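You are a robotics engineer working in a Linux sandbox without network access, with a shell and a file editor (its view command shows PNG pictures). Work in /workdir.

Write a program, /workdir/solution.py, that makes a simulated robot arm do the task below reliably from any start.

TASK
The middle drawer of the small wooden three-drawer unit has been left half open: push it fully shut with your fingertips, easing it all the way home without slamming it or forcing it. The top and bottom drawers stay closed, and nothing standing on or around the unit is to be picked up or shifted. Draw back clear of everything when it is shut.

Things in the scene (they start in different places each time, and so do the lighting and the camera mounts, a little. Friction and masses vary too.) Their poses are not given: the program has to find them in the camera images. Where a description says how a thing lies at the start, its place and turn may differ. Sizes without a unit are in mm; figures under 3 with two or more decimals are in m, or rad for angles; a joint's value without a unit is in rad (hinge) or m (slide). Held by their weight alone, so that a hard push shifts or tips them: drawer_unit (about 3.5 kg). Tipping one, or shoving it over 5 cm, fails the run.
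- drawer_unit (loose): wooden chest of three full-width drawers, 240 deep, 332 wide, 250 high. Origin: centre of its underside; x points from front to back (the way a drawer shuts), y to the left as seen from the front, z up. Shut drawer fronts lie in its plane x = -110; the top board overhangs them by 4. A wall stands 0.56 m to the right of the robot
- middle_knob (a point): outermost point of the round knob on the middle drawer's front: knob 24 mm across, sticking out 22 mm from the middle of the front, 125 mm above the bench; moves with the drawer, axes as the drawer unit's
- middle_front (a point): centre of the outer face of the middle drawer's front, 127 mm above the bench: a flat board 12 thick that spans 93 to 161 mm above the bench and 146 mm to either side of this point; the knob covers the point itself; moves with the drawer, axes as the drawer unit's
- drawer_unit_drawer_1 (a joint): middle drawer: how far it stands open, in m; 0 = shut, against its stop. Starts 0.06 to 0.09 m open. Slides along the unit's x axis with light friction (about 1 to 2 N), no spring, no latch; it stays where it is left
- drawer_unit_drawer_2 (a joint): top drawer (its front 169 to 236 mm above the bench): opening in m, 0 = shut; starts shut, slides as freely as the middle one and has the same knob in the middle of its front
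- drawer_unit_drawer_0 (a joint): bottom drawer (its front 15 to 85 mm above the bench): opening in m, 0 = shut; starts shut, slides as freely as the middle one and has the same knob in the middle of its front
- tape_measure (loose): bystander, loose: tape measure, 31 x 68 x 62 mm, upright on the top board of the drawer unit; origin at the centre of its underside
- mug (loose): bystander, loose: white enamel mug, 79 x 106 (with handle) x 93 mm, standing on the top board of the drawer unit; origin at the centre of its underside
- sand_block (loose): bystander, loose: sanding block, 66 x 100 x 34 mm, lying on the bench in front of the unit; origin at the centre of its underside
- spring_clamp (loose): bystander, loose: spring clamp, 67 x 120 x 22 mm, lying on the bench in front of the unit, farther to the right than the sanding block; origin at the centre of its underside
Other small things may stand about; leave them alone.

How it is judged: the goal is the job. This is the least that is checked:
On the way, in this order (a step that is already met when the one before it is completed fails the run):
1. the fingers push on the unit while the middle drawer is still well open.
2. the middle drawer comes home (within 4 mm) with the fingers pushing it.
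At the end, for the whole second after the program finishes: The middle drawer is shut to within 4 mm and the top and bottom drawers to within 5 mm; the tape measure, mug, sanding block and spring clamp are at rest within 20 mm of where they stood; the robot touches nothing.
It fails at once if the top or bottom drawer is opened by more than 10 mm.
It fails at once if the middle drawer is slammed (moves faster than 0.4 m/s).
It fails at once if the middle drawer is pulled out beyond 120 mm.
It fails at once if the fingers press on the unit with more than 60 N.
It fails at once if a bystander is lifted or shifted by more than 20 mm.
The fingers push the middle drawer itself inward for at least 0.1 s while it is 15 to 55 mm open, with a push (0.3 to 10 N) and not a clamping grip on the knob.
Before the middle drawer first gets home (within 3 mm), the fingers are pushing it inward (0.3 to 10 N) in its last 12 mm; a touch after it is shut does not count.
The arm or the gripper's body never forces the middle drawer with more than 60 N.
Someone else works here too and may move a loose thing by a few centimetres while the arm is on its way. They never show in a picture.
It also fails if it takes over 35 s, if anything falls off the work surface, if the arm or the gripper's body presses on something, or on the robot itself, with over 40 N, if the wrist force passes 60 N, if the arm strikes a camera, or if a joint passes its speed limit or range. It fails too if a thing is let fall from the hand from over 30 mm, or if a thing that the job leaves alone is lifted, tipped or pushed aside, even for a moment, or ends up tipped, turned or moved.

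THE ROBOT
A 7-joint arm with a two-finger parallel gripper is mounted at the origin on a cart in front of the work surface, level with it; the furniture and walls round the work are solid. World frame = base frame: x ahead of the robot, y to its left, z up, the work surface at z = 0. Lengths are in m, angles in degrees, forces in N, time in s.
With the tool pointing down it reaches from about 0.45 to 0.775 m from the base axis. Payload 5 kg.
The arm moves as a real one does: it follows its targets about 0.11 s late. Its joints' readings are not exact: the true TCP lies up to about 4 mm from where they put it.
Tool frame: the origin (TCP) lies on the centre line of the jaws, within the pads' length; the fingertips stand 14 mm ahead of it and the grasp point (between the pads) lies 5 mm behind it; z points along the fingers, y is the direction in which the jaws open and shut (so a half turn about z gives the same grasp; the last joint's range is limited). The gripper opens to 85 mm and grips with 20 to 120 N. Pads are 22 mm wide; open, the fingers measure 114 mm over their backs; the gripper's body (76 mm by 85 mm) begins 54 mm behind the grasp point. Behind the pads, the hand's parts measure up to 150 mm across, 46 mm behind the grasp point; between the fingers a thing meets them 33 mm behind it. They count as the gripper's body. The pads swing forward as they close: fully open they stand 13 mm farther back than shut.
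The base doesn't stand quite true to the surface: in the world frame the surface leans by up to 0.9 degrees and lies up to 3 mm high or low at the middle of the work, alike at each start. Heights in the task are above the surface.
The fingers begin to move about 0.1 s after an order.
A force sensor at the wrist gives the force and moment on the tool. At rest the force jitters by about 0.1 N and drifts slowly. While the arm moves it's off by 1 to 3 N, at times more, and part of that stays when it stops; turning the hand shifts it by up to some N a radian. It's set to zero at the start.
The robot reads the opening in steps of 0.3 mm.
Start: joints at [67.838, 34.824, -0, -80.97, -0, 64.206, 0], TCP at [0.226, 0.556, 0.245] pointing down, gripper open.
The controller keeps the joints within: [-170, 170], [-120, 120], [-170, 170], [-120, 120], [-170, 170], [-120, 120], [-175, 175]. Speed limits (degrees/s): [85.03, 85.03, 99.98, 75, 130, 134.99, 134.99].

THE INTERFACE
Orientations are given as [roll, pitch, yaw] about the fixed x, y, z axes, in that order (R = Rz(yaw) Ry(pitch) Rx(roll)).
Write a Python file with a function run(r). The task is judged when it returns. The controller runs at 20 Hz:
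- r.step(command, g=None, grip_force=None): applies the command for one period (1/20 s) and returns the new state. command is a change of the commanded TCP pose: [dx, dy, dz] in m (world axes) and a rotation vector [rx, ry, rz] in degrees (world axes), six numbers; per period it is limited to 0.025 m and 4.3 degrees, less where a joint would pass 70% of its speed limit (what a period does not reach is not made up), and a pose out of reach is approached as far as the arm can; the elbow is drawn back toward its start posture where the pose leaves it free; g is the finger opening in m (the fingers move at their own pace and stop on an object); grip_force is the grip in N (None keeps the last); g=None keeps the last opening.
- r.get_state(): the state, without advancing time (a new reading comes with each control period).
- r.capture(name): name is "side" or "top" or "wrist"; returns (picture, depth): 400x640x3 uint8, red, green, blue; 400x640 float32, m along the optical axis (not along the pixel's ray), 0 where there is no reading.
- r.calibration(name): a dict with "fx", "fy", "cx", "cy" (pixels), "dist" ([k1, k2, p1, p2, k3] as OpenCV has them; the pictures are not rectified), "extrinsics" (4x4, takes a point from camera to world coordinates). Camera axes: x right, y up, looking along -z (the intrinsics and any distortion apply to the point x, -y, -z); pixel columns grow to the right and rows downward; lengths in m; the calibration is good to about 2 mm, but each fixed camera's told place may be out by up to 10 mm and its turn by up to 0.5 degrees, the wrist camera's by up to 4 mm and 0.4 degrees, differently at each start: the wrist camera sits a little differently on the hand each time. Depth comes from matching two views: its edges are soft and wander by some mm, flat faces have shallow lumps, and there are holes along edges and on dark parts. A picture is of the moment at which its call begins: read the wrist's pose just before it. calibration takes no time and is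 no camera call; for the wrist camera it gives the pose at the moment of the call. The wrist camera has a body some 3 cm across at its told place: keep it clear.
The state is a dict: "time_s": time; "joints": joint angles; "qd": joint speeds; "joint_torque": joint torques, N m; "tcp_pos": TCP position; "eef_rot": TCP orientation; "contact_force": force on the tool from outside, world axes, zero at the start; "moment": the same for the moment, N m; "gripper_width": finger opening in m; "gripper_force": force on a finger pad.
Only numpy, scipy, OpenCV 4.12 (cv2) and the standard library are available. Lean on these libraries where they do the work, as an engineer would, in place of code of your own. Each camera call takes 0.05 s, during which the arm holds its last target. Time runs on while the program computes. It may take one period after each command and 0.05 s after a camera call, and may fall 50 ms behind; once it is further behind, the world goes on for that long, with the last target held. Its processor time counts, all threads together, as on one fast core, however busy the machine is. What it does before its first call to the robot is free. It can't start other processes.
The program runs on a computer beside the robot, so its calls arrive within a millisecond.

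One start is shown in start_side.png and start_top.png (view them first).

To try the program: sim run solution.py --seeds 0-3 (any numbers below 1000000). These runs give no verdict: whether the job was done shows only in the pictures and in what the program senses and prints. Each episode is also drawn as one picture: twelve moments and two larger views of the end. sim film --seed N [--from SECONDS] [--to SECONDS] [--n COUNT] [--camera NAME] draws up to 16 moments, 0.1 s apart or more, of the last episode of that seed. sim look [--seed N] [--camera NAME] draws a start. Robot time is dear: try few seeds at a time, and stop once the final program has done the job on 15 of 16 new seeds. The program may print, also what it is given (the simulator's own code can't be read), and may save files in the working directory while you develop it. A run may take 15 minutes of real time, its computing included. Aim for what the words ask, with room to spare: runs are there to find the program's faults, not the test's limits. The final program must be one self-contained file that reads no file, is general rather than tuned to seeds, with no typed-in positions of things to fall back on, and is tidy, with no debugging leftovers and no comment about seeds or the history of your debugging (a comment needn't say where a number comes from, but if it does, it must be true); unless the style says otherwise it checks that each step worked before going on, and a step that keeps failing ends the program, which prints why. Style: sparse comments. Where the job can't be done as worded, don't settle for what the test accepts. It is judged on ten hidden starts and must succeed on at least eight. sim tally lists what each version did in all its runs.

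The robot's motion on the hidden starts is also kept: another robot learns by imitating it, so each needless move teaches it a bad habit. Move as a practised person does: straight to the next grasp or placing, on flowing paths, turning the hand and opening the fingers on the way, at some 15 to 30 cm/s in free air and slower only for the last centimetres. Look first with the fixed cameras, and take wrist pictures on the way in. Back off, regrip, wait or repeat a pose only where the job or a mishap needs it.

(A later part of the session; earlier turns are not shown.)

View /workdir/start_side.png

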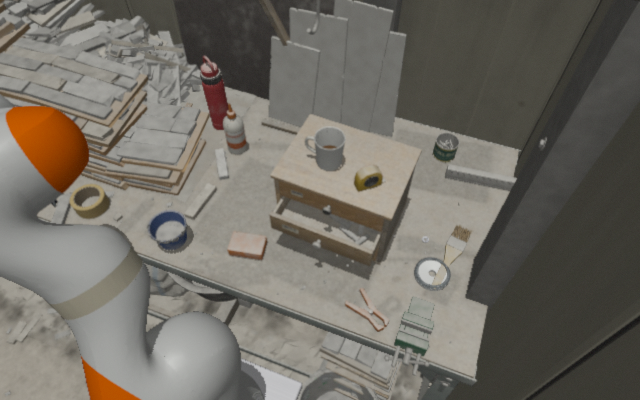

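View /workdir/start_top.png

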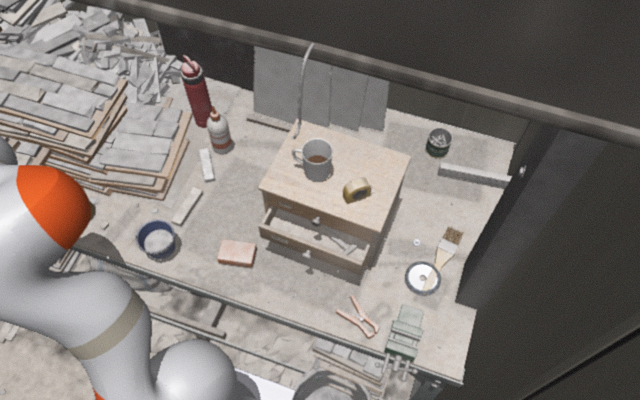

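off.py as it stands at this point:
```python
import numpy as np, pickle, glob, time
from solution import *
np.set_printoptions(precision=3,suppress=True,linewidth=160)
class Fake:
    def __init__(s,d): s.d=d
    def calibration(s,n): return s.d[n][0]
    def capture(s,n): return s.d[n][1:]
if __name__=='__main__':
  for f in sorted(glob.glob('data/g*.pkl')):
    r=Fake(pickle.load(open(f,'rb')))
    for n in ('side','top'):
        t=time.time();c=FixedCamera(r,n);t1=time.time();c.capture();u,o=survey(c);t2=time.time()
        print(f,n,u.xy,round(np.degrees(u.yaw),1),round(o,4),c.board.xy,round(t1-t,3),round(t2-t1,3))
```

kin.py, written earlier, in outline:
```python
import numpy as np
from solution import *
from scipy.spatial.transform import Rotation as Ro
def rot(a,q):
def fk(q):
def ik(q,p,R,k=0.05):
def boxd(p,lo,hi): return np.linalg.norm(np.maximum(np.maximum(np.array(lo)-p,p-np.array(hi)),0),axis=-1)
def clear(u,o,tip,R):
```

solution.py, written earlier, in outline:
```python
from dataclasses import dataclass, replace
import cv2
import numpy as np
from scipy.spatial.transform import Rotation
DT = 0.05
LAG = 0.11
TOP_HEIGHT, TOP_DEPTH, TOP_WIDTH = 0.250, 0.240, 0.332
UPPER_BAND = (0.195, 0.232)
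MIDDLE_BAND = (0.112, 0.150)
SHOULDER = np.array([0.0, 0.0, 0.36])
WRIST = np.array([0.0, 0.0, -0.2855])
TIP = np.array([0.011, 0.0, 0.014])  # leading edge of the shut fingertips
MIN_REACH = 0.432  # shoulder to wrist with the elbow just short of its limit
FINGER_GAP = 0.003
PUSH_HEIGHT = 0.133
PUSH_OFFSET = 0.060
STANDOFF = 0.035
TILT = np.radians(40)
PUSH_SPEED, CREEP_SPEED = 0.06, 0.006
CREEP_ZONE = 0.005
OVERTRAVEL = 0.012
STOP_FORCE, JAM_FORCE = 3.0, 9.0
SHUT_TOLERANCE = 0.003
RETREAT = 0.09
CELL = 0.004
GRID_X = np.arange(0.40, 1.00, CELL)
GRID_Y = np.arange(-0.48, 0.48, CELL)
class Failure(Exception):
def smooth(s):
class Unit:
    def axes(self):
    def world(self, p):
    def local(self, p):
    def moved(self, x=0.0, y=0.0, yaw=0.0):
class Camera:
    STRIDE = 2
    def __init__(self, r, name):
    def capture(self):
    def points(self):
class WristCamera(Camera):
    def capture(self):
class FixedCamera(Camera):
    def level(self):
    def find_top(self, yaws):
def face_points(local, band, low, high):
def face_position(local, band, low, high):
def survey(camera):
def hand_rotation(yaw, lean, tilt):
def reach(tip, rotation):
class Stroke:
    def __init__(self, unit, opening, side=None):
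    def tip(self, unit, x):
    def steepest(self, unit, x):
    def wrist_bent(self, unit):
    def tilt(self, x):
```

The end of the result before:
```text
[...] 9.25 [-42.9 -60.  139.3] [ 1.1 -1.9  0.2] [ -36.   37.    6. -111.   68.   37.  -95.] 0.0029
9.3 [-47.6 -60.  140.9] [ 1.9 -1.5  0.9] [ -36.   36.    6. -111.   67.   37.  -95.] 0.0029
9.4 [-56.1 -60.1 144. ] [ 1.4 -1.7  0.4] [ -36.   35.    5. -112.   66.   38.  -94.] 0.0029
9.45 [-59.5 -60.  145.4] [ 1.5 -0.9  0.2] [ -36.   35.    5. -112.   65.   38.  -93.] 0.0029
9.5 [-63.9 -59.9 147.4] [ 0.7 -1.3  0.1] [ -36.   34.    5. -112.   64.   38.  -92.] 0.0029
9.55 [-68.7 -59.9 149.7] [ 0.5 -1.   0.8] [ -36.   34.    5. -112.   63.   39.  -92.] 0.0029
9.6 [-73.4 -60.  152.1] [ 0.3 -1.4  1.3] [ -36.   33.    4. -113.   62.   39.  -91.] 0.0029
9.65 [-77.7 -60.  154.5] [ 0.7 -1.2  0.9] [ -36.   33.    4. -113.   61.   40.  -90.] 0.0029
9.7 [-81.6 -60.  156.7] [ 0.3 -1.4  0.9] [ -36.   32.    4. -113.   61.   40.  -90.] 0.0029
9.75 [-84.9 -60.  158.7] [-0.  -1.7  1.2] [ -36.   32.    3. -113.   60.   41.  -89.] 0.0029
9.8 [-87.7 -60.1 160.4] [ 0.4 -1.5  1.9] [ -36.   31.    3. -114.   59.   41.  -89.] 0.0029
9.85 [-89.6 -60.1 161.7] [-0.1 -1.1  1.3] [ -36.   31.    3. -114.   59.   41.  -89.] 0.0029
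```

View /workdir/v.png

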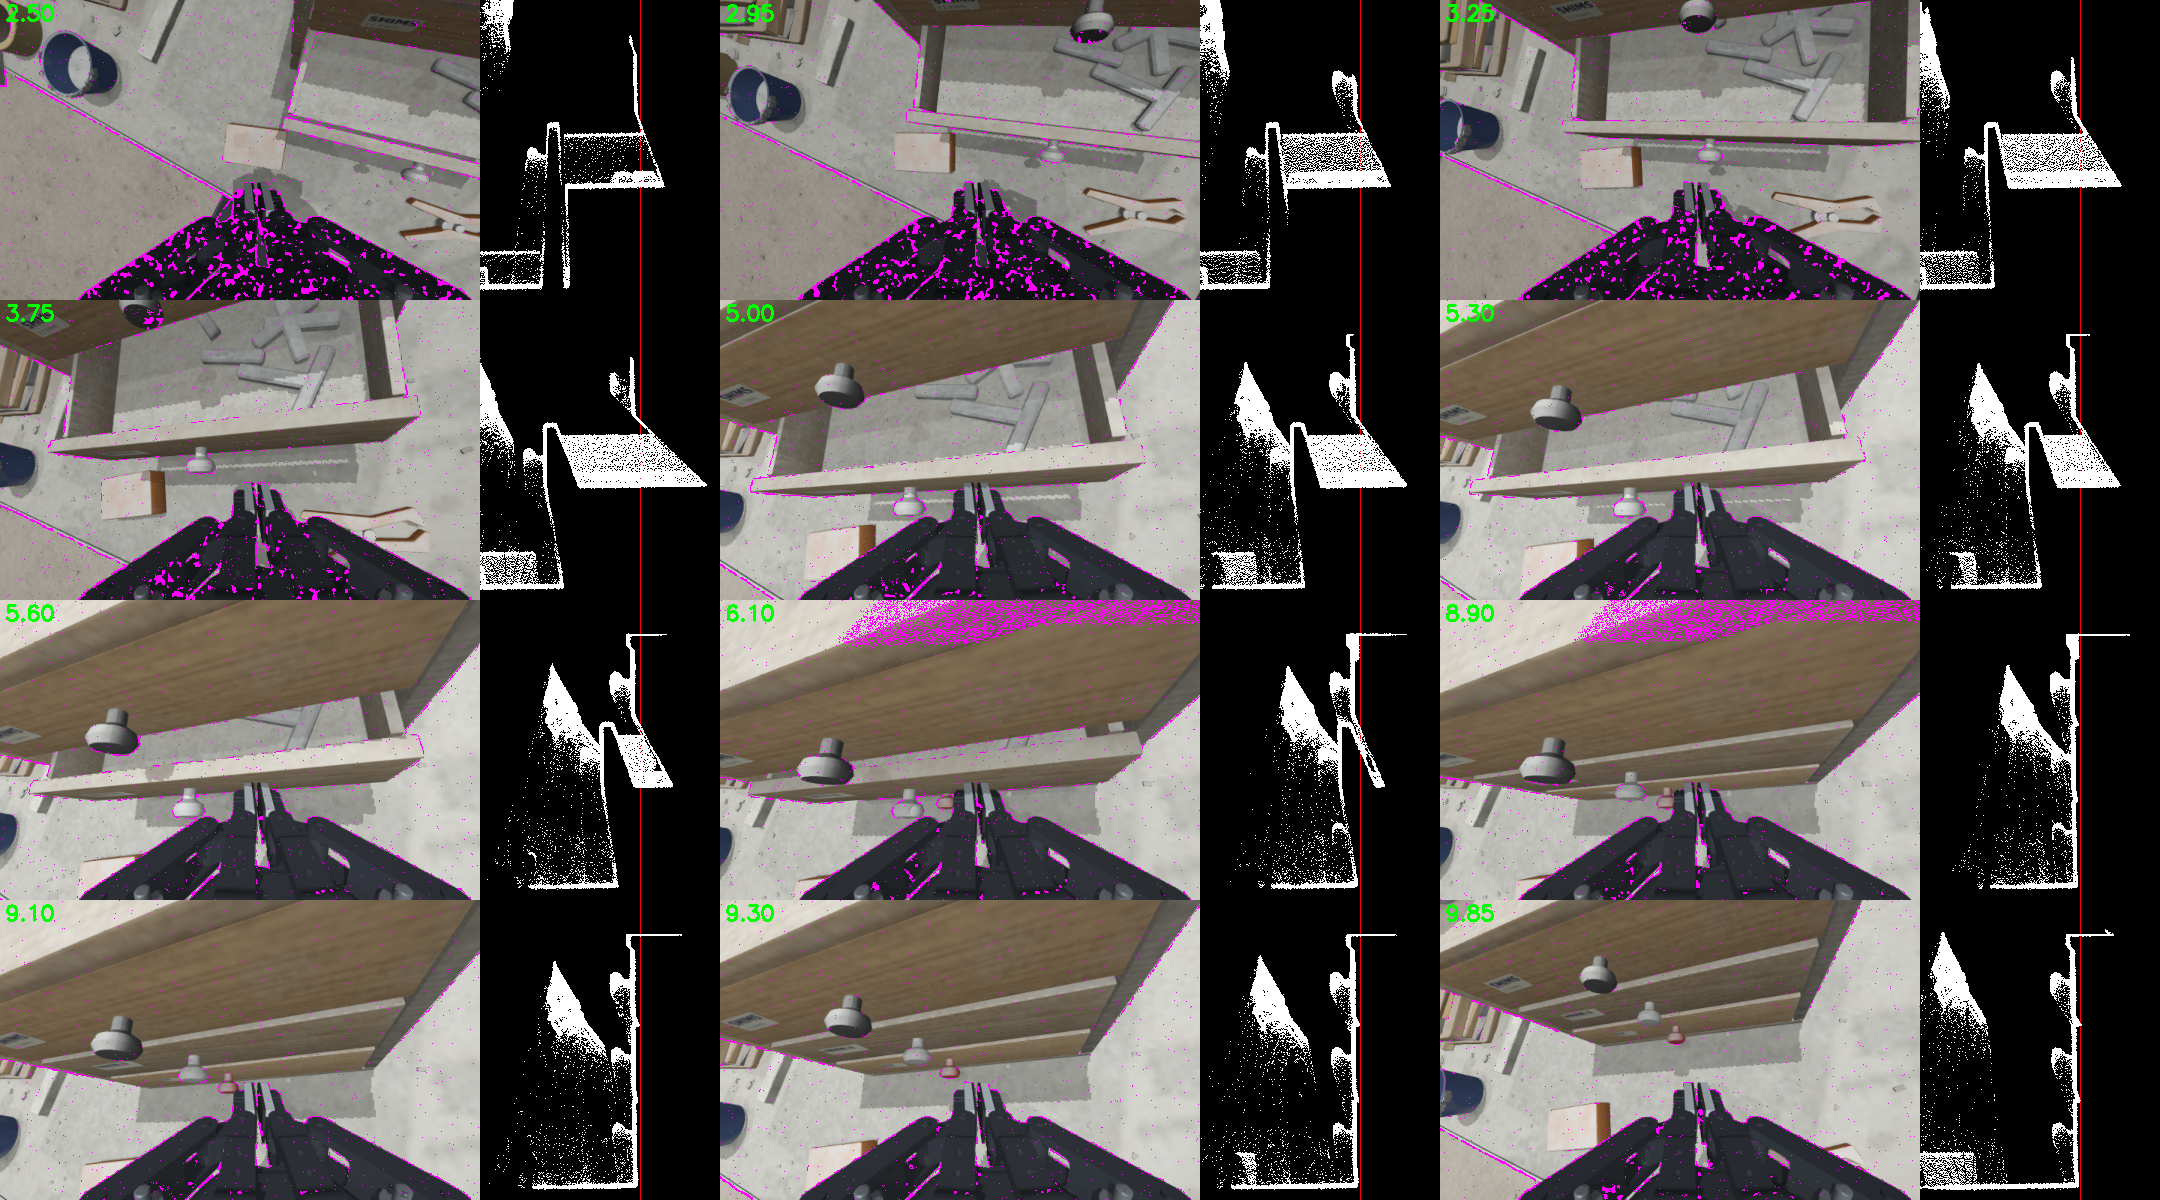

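```bash
cd /workdir; cat > solution.py <<'E'
"""Push the middle drawer of the three-drawer unit shut with the fingertips."""
from dataclasses import dataclass

import cv2
import numpy as np
from scipy.spatial.transform import Rotation

DT = 0.05

# Drawer unit
TOP_HEIGHT, TOP_DEPTH, TOP_WIDTH = 0.250, 0.240, 0.332
RIM_HEIGHT, RIM_THICKNESS = 0.161, 0.012  # top edge of the middle front
KNOB_WIDTH = 0.024
UPPER_BAND, MIDDLE_BAND = (0.192, 0.226), (0.112, 0.148)

# Arm and hand; WRIST and TIP are in the tool frame
SHOULDER = np.array([0.0, 0.0, 0.36])
WRIST = np.array([0.0, 0.0, -0.2855])
TIP = np.array([0.011, 0.0, 0.014])  # leading edge of the shut fingertips
MIN_REACH = 0.432  # shoulder to wrist with the elbow just short of its limit
FINGER_GAP, GRIP_FORCE = 0.003, 20

# Motion
TRAVEL_SPEED, PUSH_SPEED, CREEP_SPEED = 0.26, 0.06, 0.005
PUSH_HEIGHT, PUSH_OFFSET = 0.133, 0.060
STANDOFF, RETREAT = 0.035, 0.09
TILT = np.radians(40)
STOP_FORCE, BUMP_FORCE = 2.5, 10.0
SHUT_TOLERANCE = 0.003
ATTEMPTS = 3

# Part of the bench searched for the unit
CELL = 0.004
GRID_X, GRID_Y = np.arange(0.40, 1.00, CELL), np.arange(-0.48, 0.48, CELL)


class Failure(Exception):
    pass


class Mishap(Exception):
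    """A setback that another attempt may put right."""


def smooth(s):
    s = np.clip(s, 0.0, 1.0)
    return s * s * (3 - 2 * s)


def densest(values, width):
    """Count and centre of the fullest window of the given width."""
    v = np.sort(values)
    if not len(v):
        return 0, 0.0
    counts = np.searchsorted(v, v + width) - np.arange(len(v))
    i = counts.argmax()
    return counts[i], (v[i] + v[i + counts[i] - 1]) / 2


@dataclass(frozen=True)
class Unit:
    """Frame on the bench below the middle of the shut fronts, x the way a drawer shuts."""
    xy: np.ndarray
    yaw: float

    @property
    def axes(self):
        c, s = np.cos(self.yaw), np.sin(self.yaw)
        return np.array([[c, -s, 0], [s, c, 0], [0, 0, 1]])

    def world(self, p):
        return np.asarray(p) @ self.axes.T + [*self.xy, 0]

    def local(self, p):
        return (p - [*self.xy, 0]) @ self.axes

    def moved(self, x=0.0, y=0.0, yaw=0.0):
        return Unit(self.world([x, y, 0])[:2], self.yaw + yaw)


def face_position(local, band, low, high):
    """x of the upright face that lies within a height band and between x = low and x = high."""
    x, y, z = local.T
    x = x[(z > band[0]) & (z < band[1]) & (abs(y) > 0.025) & (abs(y) < 0.125) & (x > low) & (x < high)]
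    count, centre = densest(x, 0.008)
    return np.median(x[abs(x - centre) < 0.007]) if count >= 20 else None


class Camera:
    def __init__(self, r, name):
        self.r, self.name = r, name
        c = r.calibration(name)
        self.matrix = np.array([[c["fx"], 0, c["cx"]], [0, c["fy"], c["cy"]], [0, 0, 1]])
        self.dist = np.asarray(c["dist"], float)
        pixels = np.mgrid[0:400:2, 0:640:2][::-1].reshape(2, -1).T.astype(float)
        n = cv2.undistortPoints(pixels[:, None], self.matrix, self.dist).reshape(200, 320, 2)
        self.rays = np.dstack([n[..., 0], -n[..., 1], -np.ones((200, 320))])

    def capture(self):
        self.pose = np.array(self.r.calibration(self.name)["extrinsics"], float)
        self.depth = self.r.capture(self.name)[1]

    def cloud(self):
        """World points of every second pixel, and which of them have a reading."""
        d = self.depth[::2, ::2]
        return cv2.transform(self.rays * d[..., None], self.pose[:3]), d > 0


class FixedCamera(Camera):
    def survey(self):
        """The unit's frame and the middle drawer's opening, or None."""
        unit = self.find_top() if self.level() else None
        if unit is None:
            return None
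        cloud, valid = self.cloud()
        local = unit.local(cloud[valid])
        face = face_position(local, UPPER_BAND, -0.02, 0.03)
        front = face_position(local, MIDDLE_BAND, -0.125, -0.03)
        if face is None or front is None:
            return None
        return unit.moved(x=face), face - front

    def level(self):
        """Correct the camera's pose so that the bench lies at z = 0."""
        cloud, valid = self.cloud()
        x, y, z = cloud.transpose(2, 0, 1)
        p = cloud[valid & (abs(z) < 0.035) & (abs(x - GRID_X.mean()) < 0.3) & (abs(y) < 0.4)]
        if len(p) < 500:
            return False
        centre = np.median(p, axis=0)
        a = np.c_[p[:, :2] - centre[:2], np.ones(len(p))]
        w = np.array([0, 0, centre[2]])
        for tolerance in (0.012, 0.006, 0.004):
            near = abs(a @ w - p[:, 2]) < tolerance
            w = np.linalg.lstsq(a[near], p[near, 2], rcond=None)[0]
        turn = Rotation.from_rotvec([-w[1], w[0], 0]).as_matrix()
        self.pose[:3, :3] = turn @ self.pose[:3, :3]
        self.pose[:3, 3] = turn @ (self.pose[:3, 3] - [*centre[:2], w[2]]) + [*centre[:2], 0]
        return True

    def find_top(self):
        """Fit the top board's rectangle; hidden cells count neither for it nor against it."""
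        x, y = np.meshgrid(GRID_X, GRID_Y)
        q = (np.dstack([x, y, np.full_like(x, TOP_HEIGHT)]) - self.pose[:3, 3]) @ self.pose[:3, :3] * [1, -1, -1]
        pixels = cv2.projectPoints(q.reshape(-1, 3), np.zeros(3), np.zeros(3), self.matrix, self.dist)[0]
        pixels = pixels.reshape(*x.shape, 2).astype(np.float32)
        gap = cv2.remap(self.depth, pixels, None, cv2.INTER_NEAREST) - q[..., 2]
        evidence = (abs(gap) < 0.01).astype(np.float32) - (gap >= 0.01)
        size = (round(TOP_DEPTH / CELL) | 1, round(TOP_WIDTH / CELL) | 1)
        h, w = evidence.shape

        def fit(degrees):
            warp = cv2.getRotationMatrix2D((w / 2, h / 2), degrees, 1)
            score = cv2.blur(cv2.warpAffine(evidence, warp, (w, h)), size, borderType=cv2.BORDER_CONSTANT)
            _, peak, _, at = cv2.minMaxLoc(score)
            return peak, degrees, cv2.invertAffineTransform(warp) @ [*at, 1] * CELL + [GRID_X[0], GRID_Y[0]]

        rough = max(map(fit, np.arange(-60.0, 61, 4)))[1]
        peak, degrees, xy = max(map(fit, rough + np.arange(-3, 3.1, 0.5)))
        return Unit(xy, np.radians(degrees)).moved(x=-TOP_DEPTH / 2) if peak > 0.4 else None


class WristCamera(Camera):
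    def capture(self):
        """Keep the points clear of the hand, and those of them that face up at the rim's height."""
        super().capture()
        cloud, valid = self.cloud()
        hand = valid & (self.depth[::2, ::2] < 0.175) & (self.rays[..., 1] < -0.11)
        valid &= cv2.dilate(hand.astype(np.uint8), np.ones((7, 7))) == 0
        self.points = cloud[valid]
        inner = cv2.erode(valid.astype(np.uint8), np.ones((3, 3)), borderValue=0) > 0
        i, j = np.nonzero(inner & (abs(cloud[..., 2] - RIM_HEIGHT) < 0.016))
        normal = np.cross(cloud[i + 1, j] - cloud[i - 1, j], cloud[i, j + 1] - cloud[i, j - 1])
        self.flat = cloud[i, j][abs(normal[:, 2]) > 0.8 * np.linalg.norm(normal, axis=1)]

    def find_rim(self, unit, low, high):
        """Frame below the middle front's outer face, from its top edge, or None."""
        p = unit.local(self.flat)
        p = p[(p[:, 0] > low) & (p[:, 0] < high) & (abs(p[:, 1]) < 0.2)]
        (count, centre), slope = max((densest(p[:, 0] - k * p[:, 1], RIM_THICKNESS), k)
                                     for k in np.arange(-0.3, 0.31, 0.03))
        if count < 60:
            return None
        p = p[abs(p[:, 0] - slope * p[:, 1] - centre) < 0.009]
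        p = p[abs(p[:, 2] - np.median(p[:, 2])) < 0.004]
        if len(p) < 60 or np.ptp(np.percentile(p[:, 1], [2, 98])) < 0.10:
            return None
        slope, centre = np.polyfit(p[:, 1], p[:, 0], 1)
        return unit.moved(x=centre, yaw=-np.arctan(slope)).moved(x=-RIM_THICKNESS / 2)

    def track(self, unit, opening):
        """The unit's frame from the open drawer's rim and knob, or None."""
        front = self.find_rim(unit, -opening - 0.08, -opening + 0.08)
        if front is None:
            return None
        x, y, z = front.local(self.points).T
        count, knob = densest(y[(x > -0.026) & (x < -0.012) & (z > 0.118) & (z < 0.150) & (abs(y) < 0.08)], KNOB_WIDTH)
        return front.moved(x=opening, y=knob if count >= 15 else 0.0)

    def fronts(self, unit):
        """x of the top drawer's front and of the middle drawer's, or None."""
        local = unit.local(self.points)
        face = face_position(local, UPPER_BAND, -0.05, 0.05)
        if face is None:
            return None
        rim = self.find_rim(unit, face - 0.125, face - 0.002)
        front = None if rim is None else unit.local(rim.world([0, 0, 0]))[0]
        if front is None or front > face - 0.015:
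            front = face_position(local, MIDDLE_BAND, face - 0.02, face + 0.01)
        return None if front is None else (face, front)


# A pose is [x, y, z] of the fingertips' leading edge followed by the hand's [yaw, lean, tilt].
def hand_rotation(angles):
    """Fingers down, tilted toward the drawer, then leant to the left about the line of the push."""
    return Rotation.from_euler("ZXY", np.multiply(angles, [1, -1, -1])) * Rotation.from_euler("x", np.pi)


def shoulder_to_wrist(pose):
    return pose[..., :3] + hand_rotation(pose[..., 3:]).apply(WRIST - TIP) - SHOULDER


class Stroke:
    """The line of the push beside the knob. The elbow cannot fold far enough to point the hand
    straight at the drawer, so the hand leans to one side and tilts up as it advances."""

    def __init__(self, unit, opening, side=None):
        self.unit, self.opening = unit, opening
        self.start = -opening - STANDOFF
        self.side = side or max((1, -1), key=lambda s: np.linalg.norm(
            shoulder_to_wrist(self.place(-opening, s * np.radians(20), TILT))))
        for self.lean in self.side * np.radians(np.arange(20, 66, 2.5)):
            self.tilts = [self.steepest(x) for x in (self.start, 0.0)]
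            if self.tilts[0] > np.radians(17) and self.tilts[1] > np.radians(38.9) and self.wrist_bent():
                return
        raise Failure("the drawer unit stands where the hand cannot push it safely")

    def place(self, x, lean, tilt):
        return np.r_[self.unit.world([x, np.sign(lean) * PUSH_OFFSET, PUSH_HEIGHT]), self.unit.yaw, lean, tilt]

    def pose(self, x):
        return self.place(x, self.lean, np.interp(x, [self.start, 0.0], self.tilts))

    def steepest(self, x):
        poses = np.tile(self.place(x, self.lean, 0.0), (41, 1))
        poses[:, 5] = np.linspace(0, TILT, 41)
        return poses[np.linalg.norm(shoulder_to_wrist(poses), axis=1) > MIN_REACH + 0.004, 5].max(initial=0.0)

    def wrist_bent(self):
        """Whether the hand points well out of the arm's plane, clear of the wrist's singularity."""
        pose = self.pose(0.0)
        x, y, _ = shoulder_to_wrist(pose)
        return self.side * hand_rotation(pose[3:]).apply([0, 0, 1]) @ [y, -x, 0] > 0.3 * np.hypot(x, y)


def arc(s, start, goal):
    """Poses at the shares s of a curve that stays high, keeps within reach and comes down to the goal."""
    s = np.atleast_1d(s)[:, None]
    way = (goal[:3] - start[:3]) * [1, 1, 0]
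    second = start[:3] + 0.35 * way
    third = goal[:3] - 0.08 * way + [0, 0, min(0.13, 0.4 * np.linalg.norm(way))]
    tips = (1 - s) ** 3 * start[:3] + 3 * s * (1 - s) ** 2 * second + 3 * s * s * (1 - s) * third + s ** 3 * goal[:3]
    poses = np.c_[tips, start[3:] + (goal[3:] - start[3:]) * np.c_[1 - (1 - s) ** 1.5, s, s * s]]
    wrist = shoulder_to_wrist(poses)
    reach = np.linalg.norm(wrist, axis=1, keepdims=True)
    shortfall = 0.004 * np.logaddexp(0, (MIN_REACH - reach) / 0.004)
    poses[:, :3] += wrist / reach * shortfall * (1 - s ** 20) * (1 - (1 - s) ** 20)
    return poses


class Hand:
    def __init__(self, r):
        self.r = r
        self.state = r.get_state()
        self.target = self.measured()

    def measured(self):
        rotation = Rotation.from_euler("xyz", self.state["eef_rot"], degrees=True)
        angles = (rotation * Rotation.from_euler("x", np.pi)).as_euler("ZXY") * [1, -1, -1]
        return np.r_[self.state["tcp_pos"] + rotation.apply(TIP), angles]

    def move(self, pose):
        old, new = hand_rotation(self.target[3:]), hand_rotation(pose[3:])
        shift = pose[:3] - new.apply(TIP) - self.target[:3] + old.apply(TIP)
        turn = (new * old.inv()).as_rotvec(degrees=True)
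        self.state = self.r.step([*shift, *turn], g=FINGER_GAP, grip_force=GRIP_FORCE)
        self.target = pose

    def settle(self):
        """Come to rest and take the pose reached as the target."""
        for _ in range(6):
            self.move(self.target)
        self.target = self.measured()

    @property
    def force(self):
        return np.asarray(self.state["contact_force"])


class Job:
    def __init__(self, r):
        cameras = [FixedCamera(r, name) for name in ("side", "top")]
        self.wrist = WristCamera(r, "wrist")
        self.stroke = self.locate(cameras)
        self.hand = Hand(r)

    @staticmethod
    def locate(cameras):
        for _ in range(ATTEMPTS):
            for camera in cameras:
                camera.capture()
            found = [f for f in (camera.survey() for camera in cameras) if f is not None]
            if found:
                units, openings = zip(*found)
                unit = Unit(np.mean([u.xy for u in units], axis=0), np.mean([u.yaw for u in units]))
                return Stroke(unit, np.mean(openings))
        raise Failure("the fixed cameras do not show the drawer unit with its middle drawer open")

    def approach(self):
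        """Sweep to the start of the stroke, following the drawer with the wrist camera, and
        curve into the push. Returns how far along the stroke the fingertips are."""
        hand, start = self.hand, self.hand.target
        x = self.stroke.start
        aim = goal = self.stroke.pose(x)
        shares = np.linspace(0, 1, 100)
        lengths = np.r_[0, np.cumsum(np.linalg.norm(np.diff(arc(shares, start, goal)[:, :3], axis=0), axis=1))]
        left, speed, advance = lengths[-1], 0.0, 0.0
        looks = [d for d in (0.17, 0.08, 0.035) if d < left] if self.stroke.opening > 0.03 else []
        seen = not looks
        while left > 0 or np.linalg.norm(self.stroke.pose(x)[:3] - goal[:3]) > 0.004:
            planned = self.stroke.pose(x)
            aim = aim + 0.4 * (planned - aim)
            goal = goal + 0.4 * (aim - goal)
            error = np.linalg.norm(planned[:3] - goal[:3])
            braking = np.sqrt(0.7 * max(0.0, left - 2 * error)) + 0.01
            speed = np.clip(min(TRAVEL_SPEED, braking), speed - 0.8 * DT, speed + 0.5 * DT)
            left = max(0.0, left - speed * DT)
            advance = min(advance + PUSH_SPEED * DT * smooth(1 - left / 0.025), 0.02)
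            lead = self.stroke.pose(x + advance) - planned
            hand.move(arc(np.interp(lengths[-1] - left, lengths, shares), start, goal + lead)[0])
            if np.linalg.norm(hand.force) > BUMP_FORCE:
                raise Mishap("the hand met something on its way to the drawer")
            if looks and left < looks[0]:
                looks.pop(0)
                seen |= self.follow()
                if not (looks or seen):
                    raise Mishap("the wrist camera did not find the open drawer")
        if np.linalg.norm(hand.measured()[:3] - hand.target[:3]) > 0.02:
            raise Mishap("the hand did not reach the drawer")
        return x + advance

    def follow(self):
        self.wrist.capture()
        unit = self.wrist.track(self.stroke.unit, self.stroke.opening)
        if unit is not None:
            self.stroke = Stroke(unit, self.stroke.opening, self.stroke.side)
        return unit is not None

    def push(self, x):
        """Push until the drawer's stop is felt, creeping over the last millimetres."""
        hand, stroke = self.hand, self.stroke
        residue = hand.target - stroke.pose(x)
        home, doubt, looked = 0.0, 0.010, False
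        speed, forces = PUSH_SPEED, []
        while x < home + doubt + 0.006:
            speed = min(PUSH_SPEED, np.sqrt(CREEP_SPEED ** 2 + 0.2 * max(0.0, home - doubt - x - speed * DT)))
            x += speed * DT
            residue *= 0.7
            hand.move(stroke.pose(x) + residue)
            forces.append(-hand.force @ stroke.unit.axes[:, 0])
            if x > home - doubt - 0.002 and forces[-1] - np.median(forces[-12:]) > STOP_FORCE:
                return
            if min(forces[-2:]) > BUMP_FORCE:
                raise Mishap("the drawer resisted before it was home")
            if not looked and x > -0.035:
                looked = True
                home, doubt = self.predict_home() or (home, doubt)
        raise Mishap("the drawer's stop was not felt")

    def predict_home(self):
        """Where the fingertips will be when the drawer shuts, and by how much that may be out."""
        unit = self.stroke.unit
        self.hand.state = self.hand.r.get_state()
        tip = unit.local(self.hand.measured()[:3])[0]
        self.wrist.capture()
        fronts = self.wrist.fronts(unit)
        if fronts is None:
            return None
        face, front = fronts
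        # With the fingers on the drawer, the camera's own offset cancels out.
        return (tip + face - front, 0.003) if abs(front - tip) < 0.01 else (face, 0.010)

    def withdraw(self, goal):
        """Draw back, looking at the fronts on the way. Returns their positions, or None."""
        start, steps = self.hand.target, 18
        fronts = None
        for i in range(1, steps + 1):
            self.hand.move(start + (goal - start) * smooth(i / steps))
            if fronts is None and i in (15, steps):
                self.wrist.capture()
                fronts = self.wrist.fronts(self.stroke.unit)
        return fronts

    def attempt(self):
        """Make one push and say whether the drawer is shut."""
        felt = False
        try:
            self.push(self.approach())
            felt = True
            fronts = self.withdraw(self.stroke.pose(-RETREAT) + [0, 0, 0.03, 0, 0, 0])
        except Mishap as mishap:
            print(f"Backing off: {mishap}.")
            fronts = self.withdraw(self.stroke.pose(self.stroke.start - 0.01) + [0, 0, 0.07, 0, 0, 0])
        if fronts is not None:
            face, front = fronts
            print(f"The middle front stands {1000 * (face - front):.1f} mm proud of the top one.")
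            if face - front < SHUT_TOLERANCE:
                return True
            self.stroke = Stroke(self.stroke.unit.moved(x=face), face - front, self.stroke.side)
        elif felt:
            raise Failure("the stop was felt, but the wrist camera could not confirm that the drawer is shut")
        self.hand.settle()
        return False


def run(r):
    try:
        job = Job(r)
        if not any(job.attempt() for _ in range(ATTEMPTS)):
            raise Failure(f"the drawer is not shut after {ATTEMPTS} attempts")
        print("The drawer is shut.")
    except Failure as failure:
        print(f"Stopped: {failure}.")
E
cat > off.py <<'E'
import numpy as np, pickle, glob, time,sys
from solution import *
np.set_printoptions(precision=4,suppress=True,linewidth=160)
class Fake:
    def __init__(s,d): s.d=d
    def calibration(s,n): return s.d[n][0]
    def capture(s,n): return s.d[n][1:]
for f in sorted(glob.glob('data/g*.pkl')):
    r=Fake(pickle.load(open(f,'rb')))
    for n in ('side','top'):
        t=time.time();c=FixedCamera(r,n);t1=time.time();c.capture();u,o=c.survey();t2=time.time()
        print(f,n,u.xy,round(np.degrees(u.yaw),1),round(o,4),round(t1-t,3),round(t2-t1,3))
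log,caps=pickle.load(open('data/r0.pkl','rb'))
u=Unit(np.array([0.59358,-0.05227]),0.21817)
for n,c,st,(im,dep) in caps:
    if n!='wrist':continue
    w=WristCamera(Fake({n:(c,im,dep)}),n);t=time.time();w.capture();t1=time.time()
    tip=u.local(st['tcp_pos']+Rotation.from_euler('xyz',st['eef_rot'],degrees=True).apply(TIP))
    f=w.fronts(u);print(round(st['time_s'],2),len(w.flat),'fronts',f and np.array(f),'home',f and round(tip[0]+f[0]-f[1],4),round(t1-t,3),round(time.time()-t1,3))
    if st['time_s']<4:
      for d in [(0,0,0),(.04,.03,.15),(-.04,-.04,-.15),(.04,-.04,-.1)]:
        t=time.time();k=w.track(u.moved(*d),.0877);print('    ',k and (u.local(k.world([0,0,0])),round(np.degrees(k.yaw-u.yaw),2)),round(time.time()-t,3))
E
python3 off.py
cat > kin2.py <<'E'
import solution as S
from kin import *
import itertools
class Sim:
    def __init__(s): s.q=Q0.copy();s.p,s.R,_=fk(s.q);s.Q=[s.q];s.P=[]
    def get_state(s): return dict(tcp_pos=s.p,eef_rot=Ro.from_matrix(s.R).as_euler('xyz',degrees=True),contact_force=np.zeros(3))
    def step(s,c,**k):
        s.p=s.p+c[:3];s.R=Ro.from_rotvec(c[3:],degrees=True).as_matrix()@s.R;s.q=ik(s.q,s.p,s.R);s.Q.append(s.q);s.P.append((s.p+s.R@TIP,s.R));return s.get_state()
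rows=[]
for cx,cy,yaw,sh in itertools.product((.665,.75),(-.16,-.06,0,.06,.14),(-35,-12,0,12,33),(0,1,2)):
    u0=Unit(np.array([cx,cy]),np.radians(yaw)).moved(x=-.115);o=.09 if cy!=.06 else .06
    u=u0.moved(x=-.035,y=.015) if sh else u0
    j=Job.__new__(Job);r=Sim();j.hand=Hand(r);j.stroke=Stroke(u0,o);n=[0]
    def follow():
        n[0]+=1
        if n[0]>=sh: j.stroke=Stroke(u,o,j.stroke.side)
        return True
    j.follow=follow;j.predict_home=lambda:(0,.003)
    try:
        x=j.approach();na=len(r.P)
        try:j.push(x)
        except Mishap: pass
    except Exception as e: print(cx,cy,yaw,sh,e);continue
    C=np.min([clear(u,o,*p) for p in r.P[:na]],0);C2=np.min([clear(u,min(o,-u.local(p[0])[0]),*p) for p in r.P[na:] if u.local(p[0])[0]<0],0)
    Q=np.degrees(r.Q);v=(abs(np.diff(Q,axis=0))/.05/[85,85,100,75,130,135,135]).max(0)
    rows.append([cx,cy,yaw,sh,np.degrees(j.stroke.lean),na/20,*(C*1000),*(C2[1:]*1000),Q[:,3].min(),abs(Q[:,5]).min(),abs(Q[:,6]).max(),v.max(),v.argmax()+1])
rows=np.array(rows);np.set_printoptions(precision=2,linewidth=200)
print('cx cy yaw sh lean T tips body cam wrist | body cam wrist q4 q6 q7 v j')
for sh in (0,1,2):
    a=rows[rows[:,3]==sh];print(a.min(0));print(a.max(0))
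print(rows[np.argsort(-rows[:,16])[:12]]);print(rows[np.argsort(rows[:,6:9].min(1))[:6]])
E
python3 kin2.py
```

```text
data/g0.pkl side [0.617  0.0971] 5.0 0.0759 0.006 0.028
data/g0.pkl top [0.6321 0.0894] 6.0 0.0742 0.004 0.023
data/g1.pkl side [ 0.589 -0.101] 4.5 0.0613 0.005 0.02
data/g1.pkl top [ 0.5821 -0.0877] 5.5 0.0617 0.005 0.022
data/g2.pkl side [ 0.605 -0.002] -32.0 0.0729 0.005 0.02
data/g2.pkl top [ 0.6119 -0.0089] -33.5 0.0764 0.004 0.018
data/g3.pkl side [0.6198 0.012 ] 21.0 0.0673 0.004 0.018
data/g3.pkl top [0.6173 0.0068] 21.0 0.0679 0.004 0.018
data/g4.pkl side [ 0.6229 -0.0818] -21.0 0.074 0.005 0.019
data/g4.pkl top [ 0.6236 -0.0817] -21.5 0.0742 0.004 0.016
data/g5.pkl side [ 0.5612 -0.1473] 4.5 0.0835 0.004 0.017
data/g5.pkl top [ 0.5651 -0.1538] 4.0 0.0845 0.004 0.019
data/g6.pkl side [ 0.5942 -0.0521] 12.5 0.0874 0.004 0.018
data/g6.pkl top [ 0.5924 -0.0515] 12.0 0.0871 0.004 0.018
2.5 646 fronts [-0.0046 -0.0924] home -0.0435 0.002 0.002
     (array([-0.0047, -0.0043,  0.    ]), np.float64(0.4)) 0.001
     (array([-0.0047, -0.0043,  0.    ]), np.float64(0.41)) 0.001
     (array([-0.0047, -0.0044,  0.    ]), np.float64(0.38)) 0.001
     (array([-0.0047, -0.0044,  0.    ]), np.float64(0.38)) 0.001
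2.95 1038 fronts [-0.0053 -0.0937] home -0.0418 0.002 0.002
     (array([-0.006 , -0.0058,  0.    ]), np.float64(0.49)) 0.001
     (array([-0.006 , -0.0057,  0.    ]), np.float64(0.5)) 0.001
     (array([-0.006 , -0.0058,  0.    ]), np.float64(0.48)) 0.001
     (array([-0.006 , -0.0058,  0.    ]), np.float64(0.48)) 0.001
3.25 1629 fronts [-0.0067 -0.0948] home -0.0403 0.002 0.002
     (array([-0.007 , -0.0048,  0.    ]), np.float64(0.56)) 0.002
     (array([-0.007 , -0.0048,  0.    ]), np.float64(0.57)) 0.002
     (array([-0.007 , -0.0048,  0.    ]), np.float64(0.55)) 0.001
     (array([-0.007 , -0.0048,  0.    ]), np.float64(0.56)) 0.001
3.75 1855 fronts [-0.0079 -0.0962] home -0.0347 0.002 0.002
     (array([-0.0085, -0.0072,  0.    ]), np.float64(0.49)) 0.002
     (array([-0.0085, -0.0072,  0.    ]), np.float64(0.5)) 0.002
     (array([-0.0085, -0.0072,  0.    ]), np.float64(0.48)) 0.001
     (array([-0.0085, -0.0072,  0.    ]), np.float64(0.49)) 0.001
5.0 1210 fronts [-0.0072 -0.0682] home -0.0031 0.002 0.002
5.3 1234 fronts [-0.0071 -0.0536] home -0.0026 0.002 0.002
5.6 1070 fronts [-0.0071 -0.0387] home -0.0025 0.002 0.002
6.1 1043 fronts [-0.0072 -0.0211] home -0.002 0.002 0.002
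8.9 269 fronts [-0.007  -0.0058] home -0.0175 0.001 0.001
9.1 369 fronts [-0.0069 -0.006 ] home -0.0321 0.002 0.001
9.3 426 fronts [-0.0069 -0.0059] home -0.0486 0.002 0.001
9.85 464 fronts [-0.0069 -0.0055] home -0.091 0.002 0.001
cx cy yaw sh lean T tips body cam wrist | body cam wrist q4 q6 q7 v j
[   0.67   -0.16  -35.      0.    -50.      2.05   21.35   22.09   30.83  117.93    5.69   19.28  120.24 -116.51    0.17   70.42    0.35    1.  ]
[  0.75   0.14  33.     0.    55.     4.3   24.22  44.33 118.16 203.58  13.19  31.01 131.19 -83.34  63.37 111.6    0.58   7.  ]
[   0.67   -0.16  -35.      1.    -65.      2.05   12.97    0.     14.58   92.6     5.34   18.93  119.88 -116.69    6.56   85.84    0.32    1.  ]
[  0.75   0.14  33.     1.    62.5    4.3   23.97  43.89 118.2  203.52  13.77  35.98 132.02 -83.34  63.37 115.71   0.87   7.  ]
[   0.67   -0.16  -35.      2.    -65.      2.15    4.38    0.     14.58   95.48    5.01   18.88  119.83 -116.63    6.62   86.08    0.33    1.  ]
[  0.75   0.14  33.     2.    62.5    4.45  21.39  41.05 116.79 201.13  13.69  36.05 132.1  -83.34  63.37 115.38   0.82   7.  ]
[[   0.67    0.06   12.      1.    -50.      3.15   21.19   31.17   27.97  106.39   13.77   23.86  123.8  -116.43   52.61   96.55    0.87    1.  ]
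 [   0.67   -0.16  -12.      1.    -60.      3.6    23.22   24.01   54.63  106.68    6.     32.1   127.9  -116.69   51.86   93.46    0.83    1.  ]
 [   0.67   -0.06    0.      1.    -55.      3.4    23.19   25.34   40.96  107.54    7.36   29.97  126.51 -116.61   52.39   95.47    0.83    1.  ]
 [   0.67    0.06   12.      2.    -50.      3.25   15.53   29.97   27.75  104.29   13.69   23.95  123.89 -116.38   52.61   96.5     0.82    1.  ]
 [   0.75   -0.16  -12.      1.    -35.      3.6    23.8    29.69   80.94  160.17    9.     22.72  123.66 -116.47   39.8    99.55    0.79    1.  ]
 [   0.67    0.14   12.      1.    -65.      2.85   21.59   21.52   41.08   92.6     5.34   35.98  132.02 -116.52   54.74   93.18    0.78    1.  ]
 [   0.67   -0.16  -12.      2.    -60.      3.7    21.39   22.51   54.18  108.82    6.34   32.03  127.82 -116.63   51.86   93.46    0.78    1.  ]
 [   0.67   -0.06    0.      2.    -55.      3.5    17.68   23.84   40.96  109.07    7.67   29.9   126.43 -116.57   52.39   95.46    0.78    1.  ]
 [   0.75   -0.16  -12.      2.    -35.      3.75   19.4    25.85   78.69  153.23    9.15   22.68  123.62 -116.47   39.19   99.63    0.76    1.  ]
 [   0.67    0.14   12.      2.    -65.      2.95   14.06   16.45   41.08   95.48    5.01   36.05  132.1  -116.4    54.74   93.18    0.72    1.  ]
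 [   0.75    0.      0.      2.     35.      2.95   20.16   27.14   81.3   156.38    9.57   22.71  123.65 -115.68   28.05  100.2     0.71    7.  ]
 [   0.67    0.     12.      1.    -35.      3.35   22.59   28.56   36.65  126.01    8.94   20.22  121.07 -116.49   49.99   99.85    0.69    1.  ]]
[[   0.67   -0.06   33.      2.    -20.      4.      5.02    0.     18.01  105.45   13.07   30.91  131.06 -116.47   52.    111.43    0.49    1.  ]
 [   0.67   -0.06   33.      1.    -20.      3.85   17.45    0.     18.01  105.45   13.16   30.98  131.15 -116.47   52.    111.76    0.55    1.  ]
 [   0.67   -0.16   33.      2.    -20.      4.35    4.38    4.43   14.58   99.68   13.14   30.97  131.13 -116.47   52.47  107.67    0.48    1.  ]
 [   0.67   -0.16   33.      1.    -20.      4.25   12.97    4.43   14.58   99.68   12.99   30.85  130.98 -116.47   52.47  107.95    0.5     1.  ]
 [   0.75   -0.16   33.      2.    -20.      4.45    4.74   22.67   21.03  112.31   13.06   30.91  131.06 -115.2    53.16   98.4     0.48    4.  ]
 [   0.67    0.     33.      1.    -20.      3.65   14.87    4.91   21.15  108.78   13.05   30.9   131.05 -116.46   51.53  113.65    0.57    1.  ]]
```

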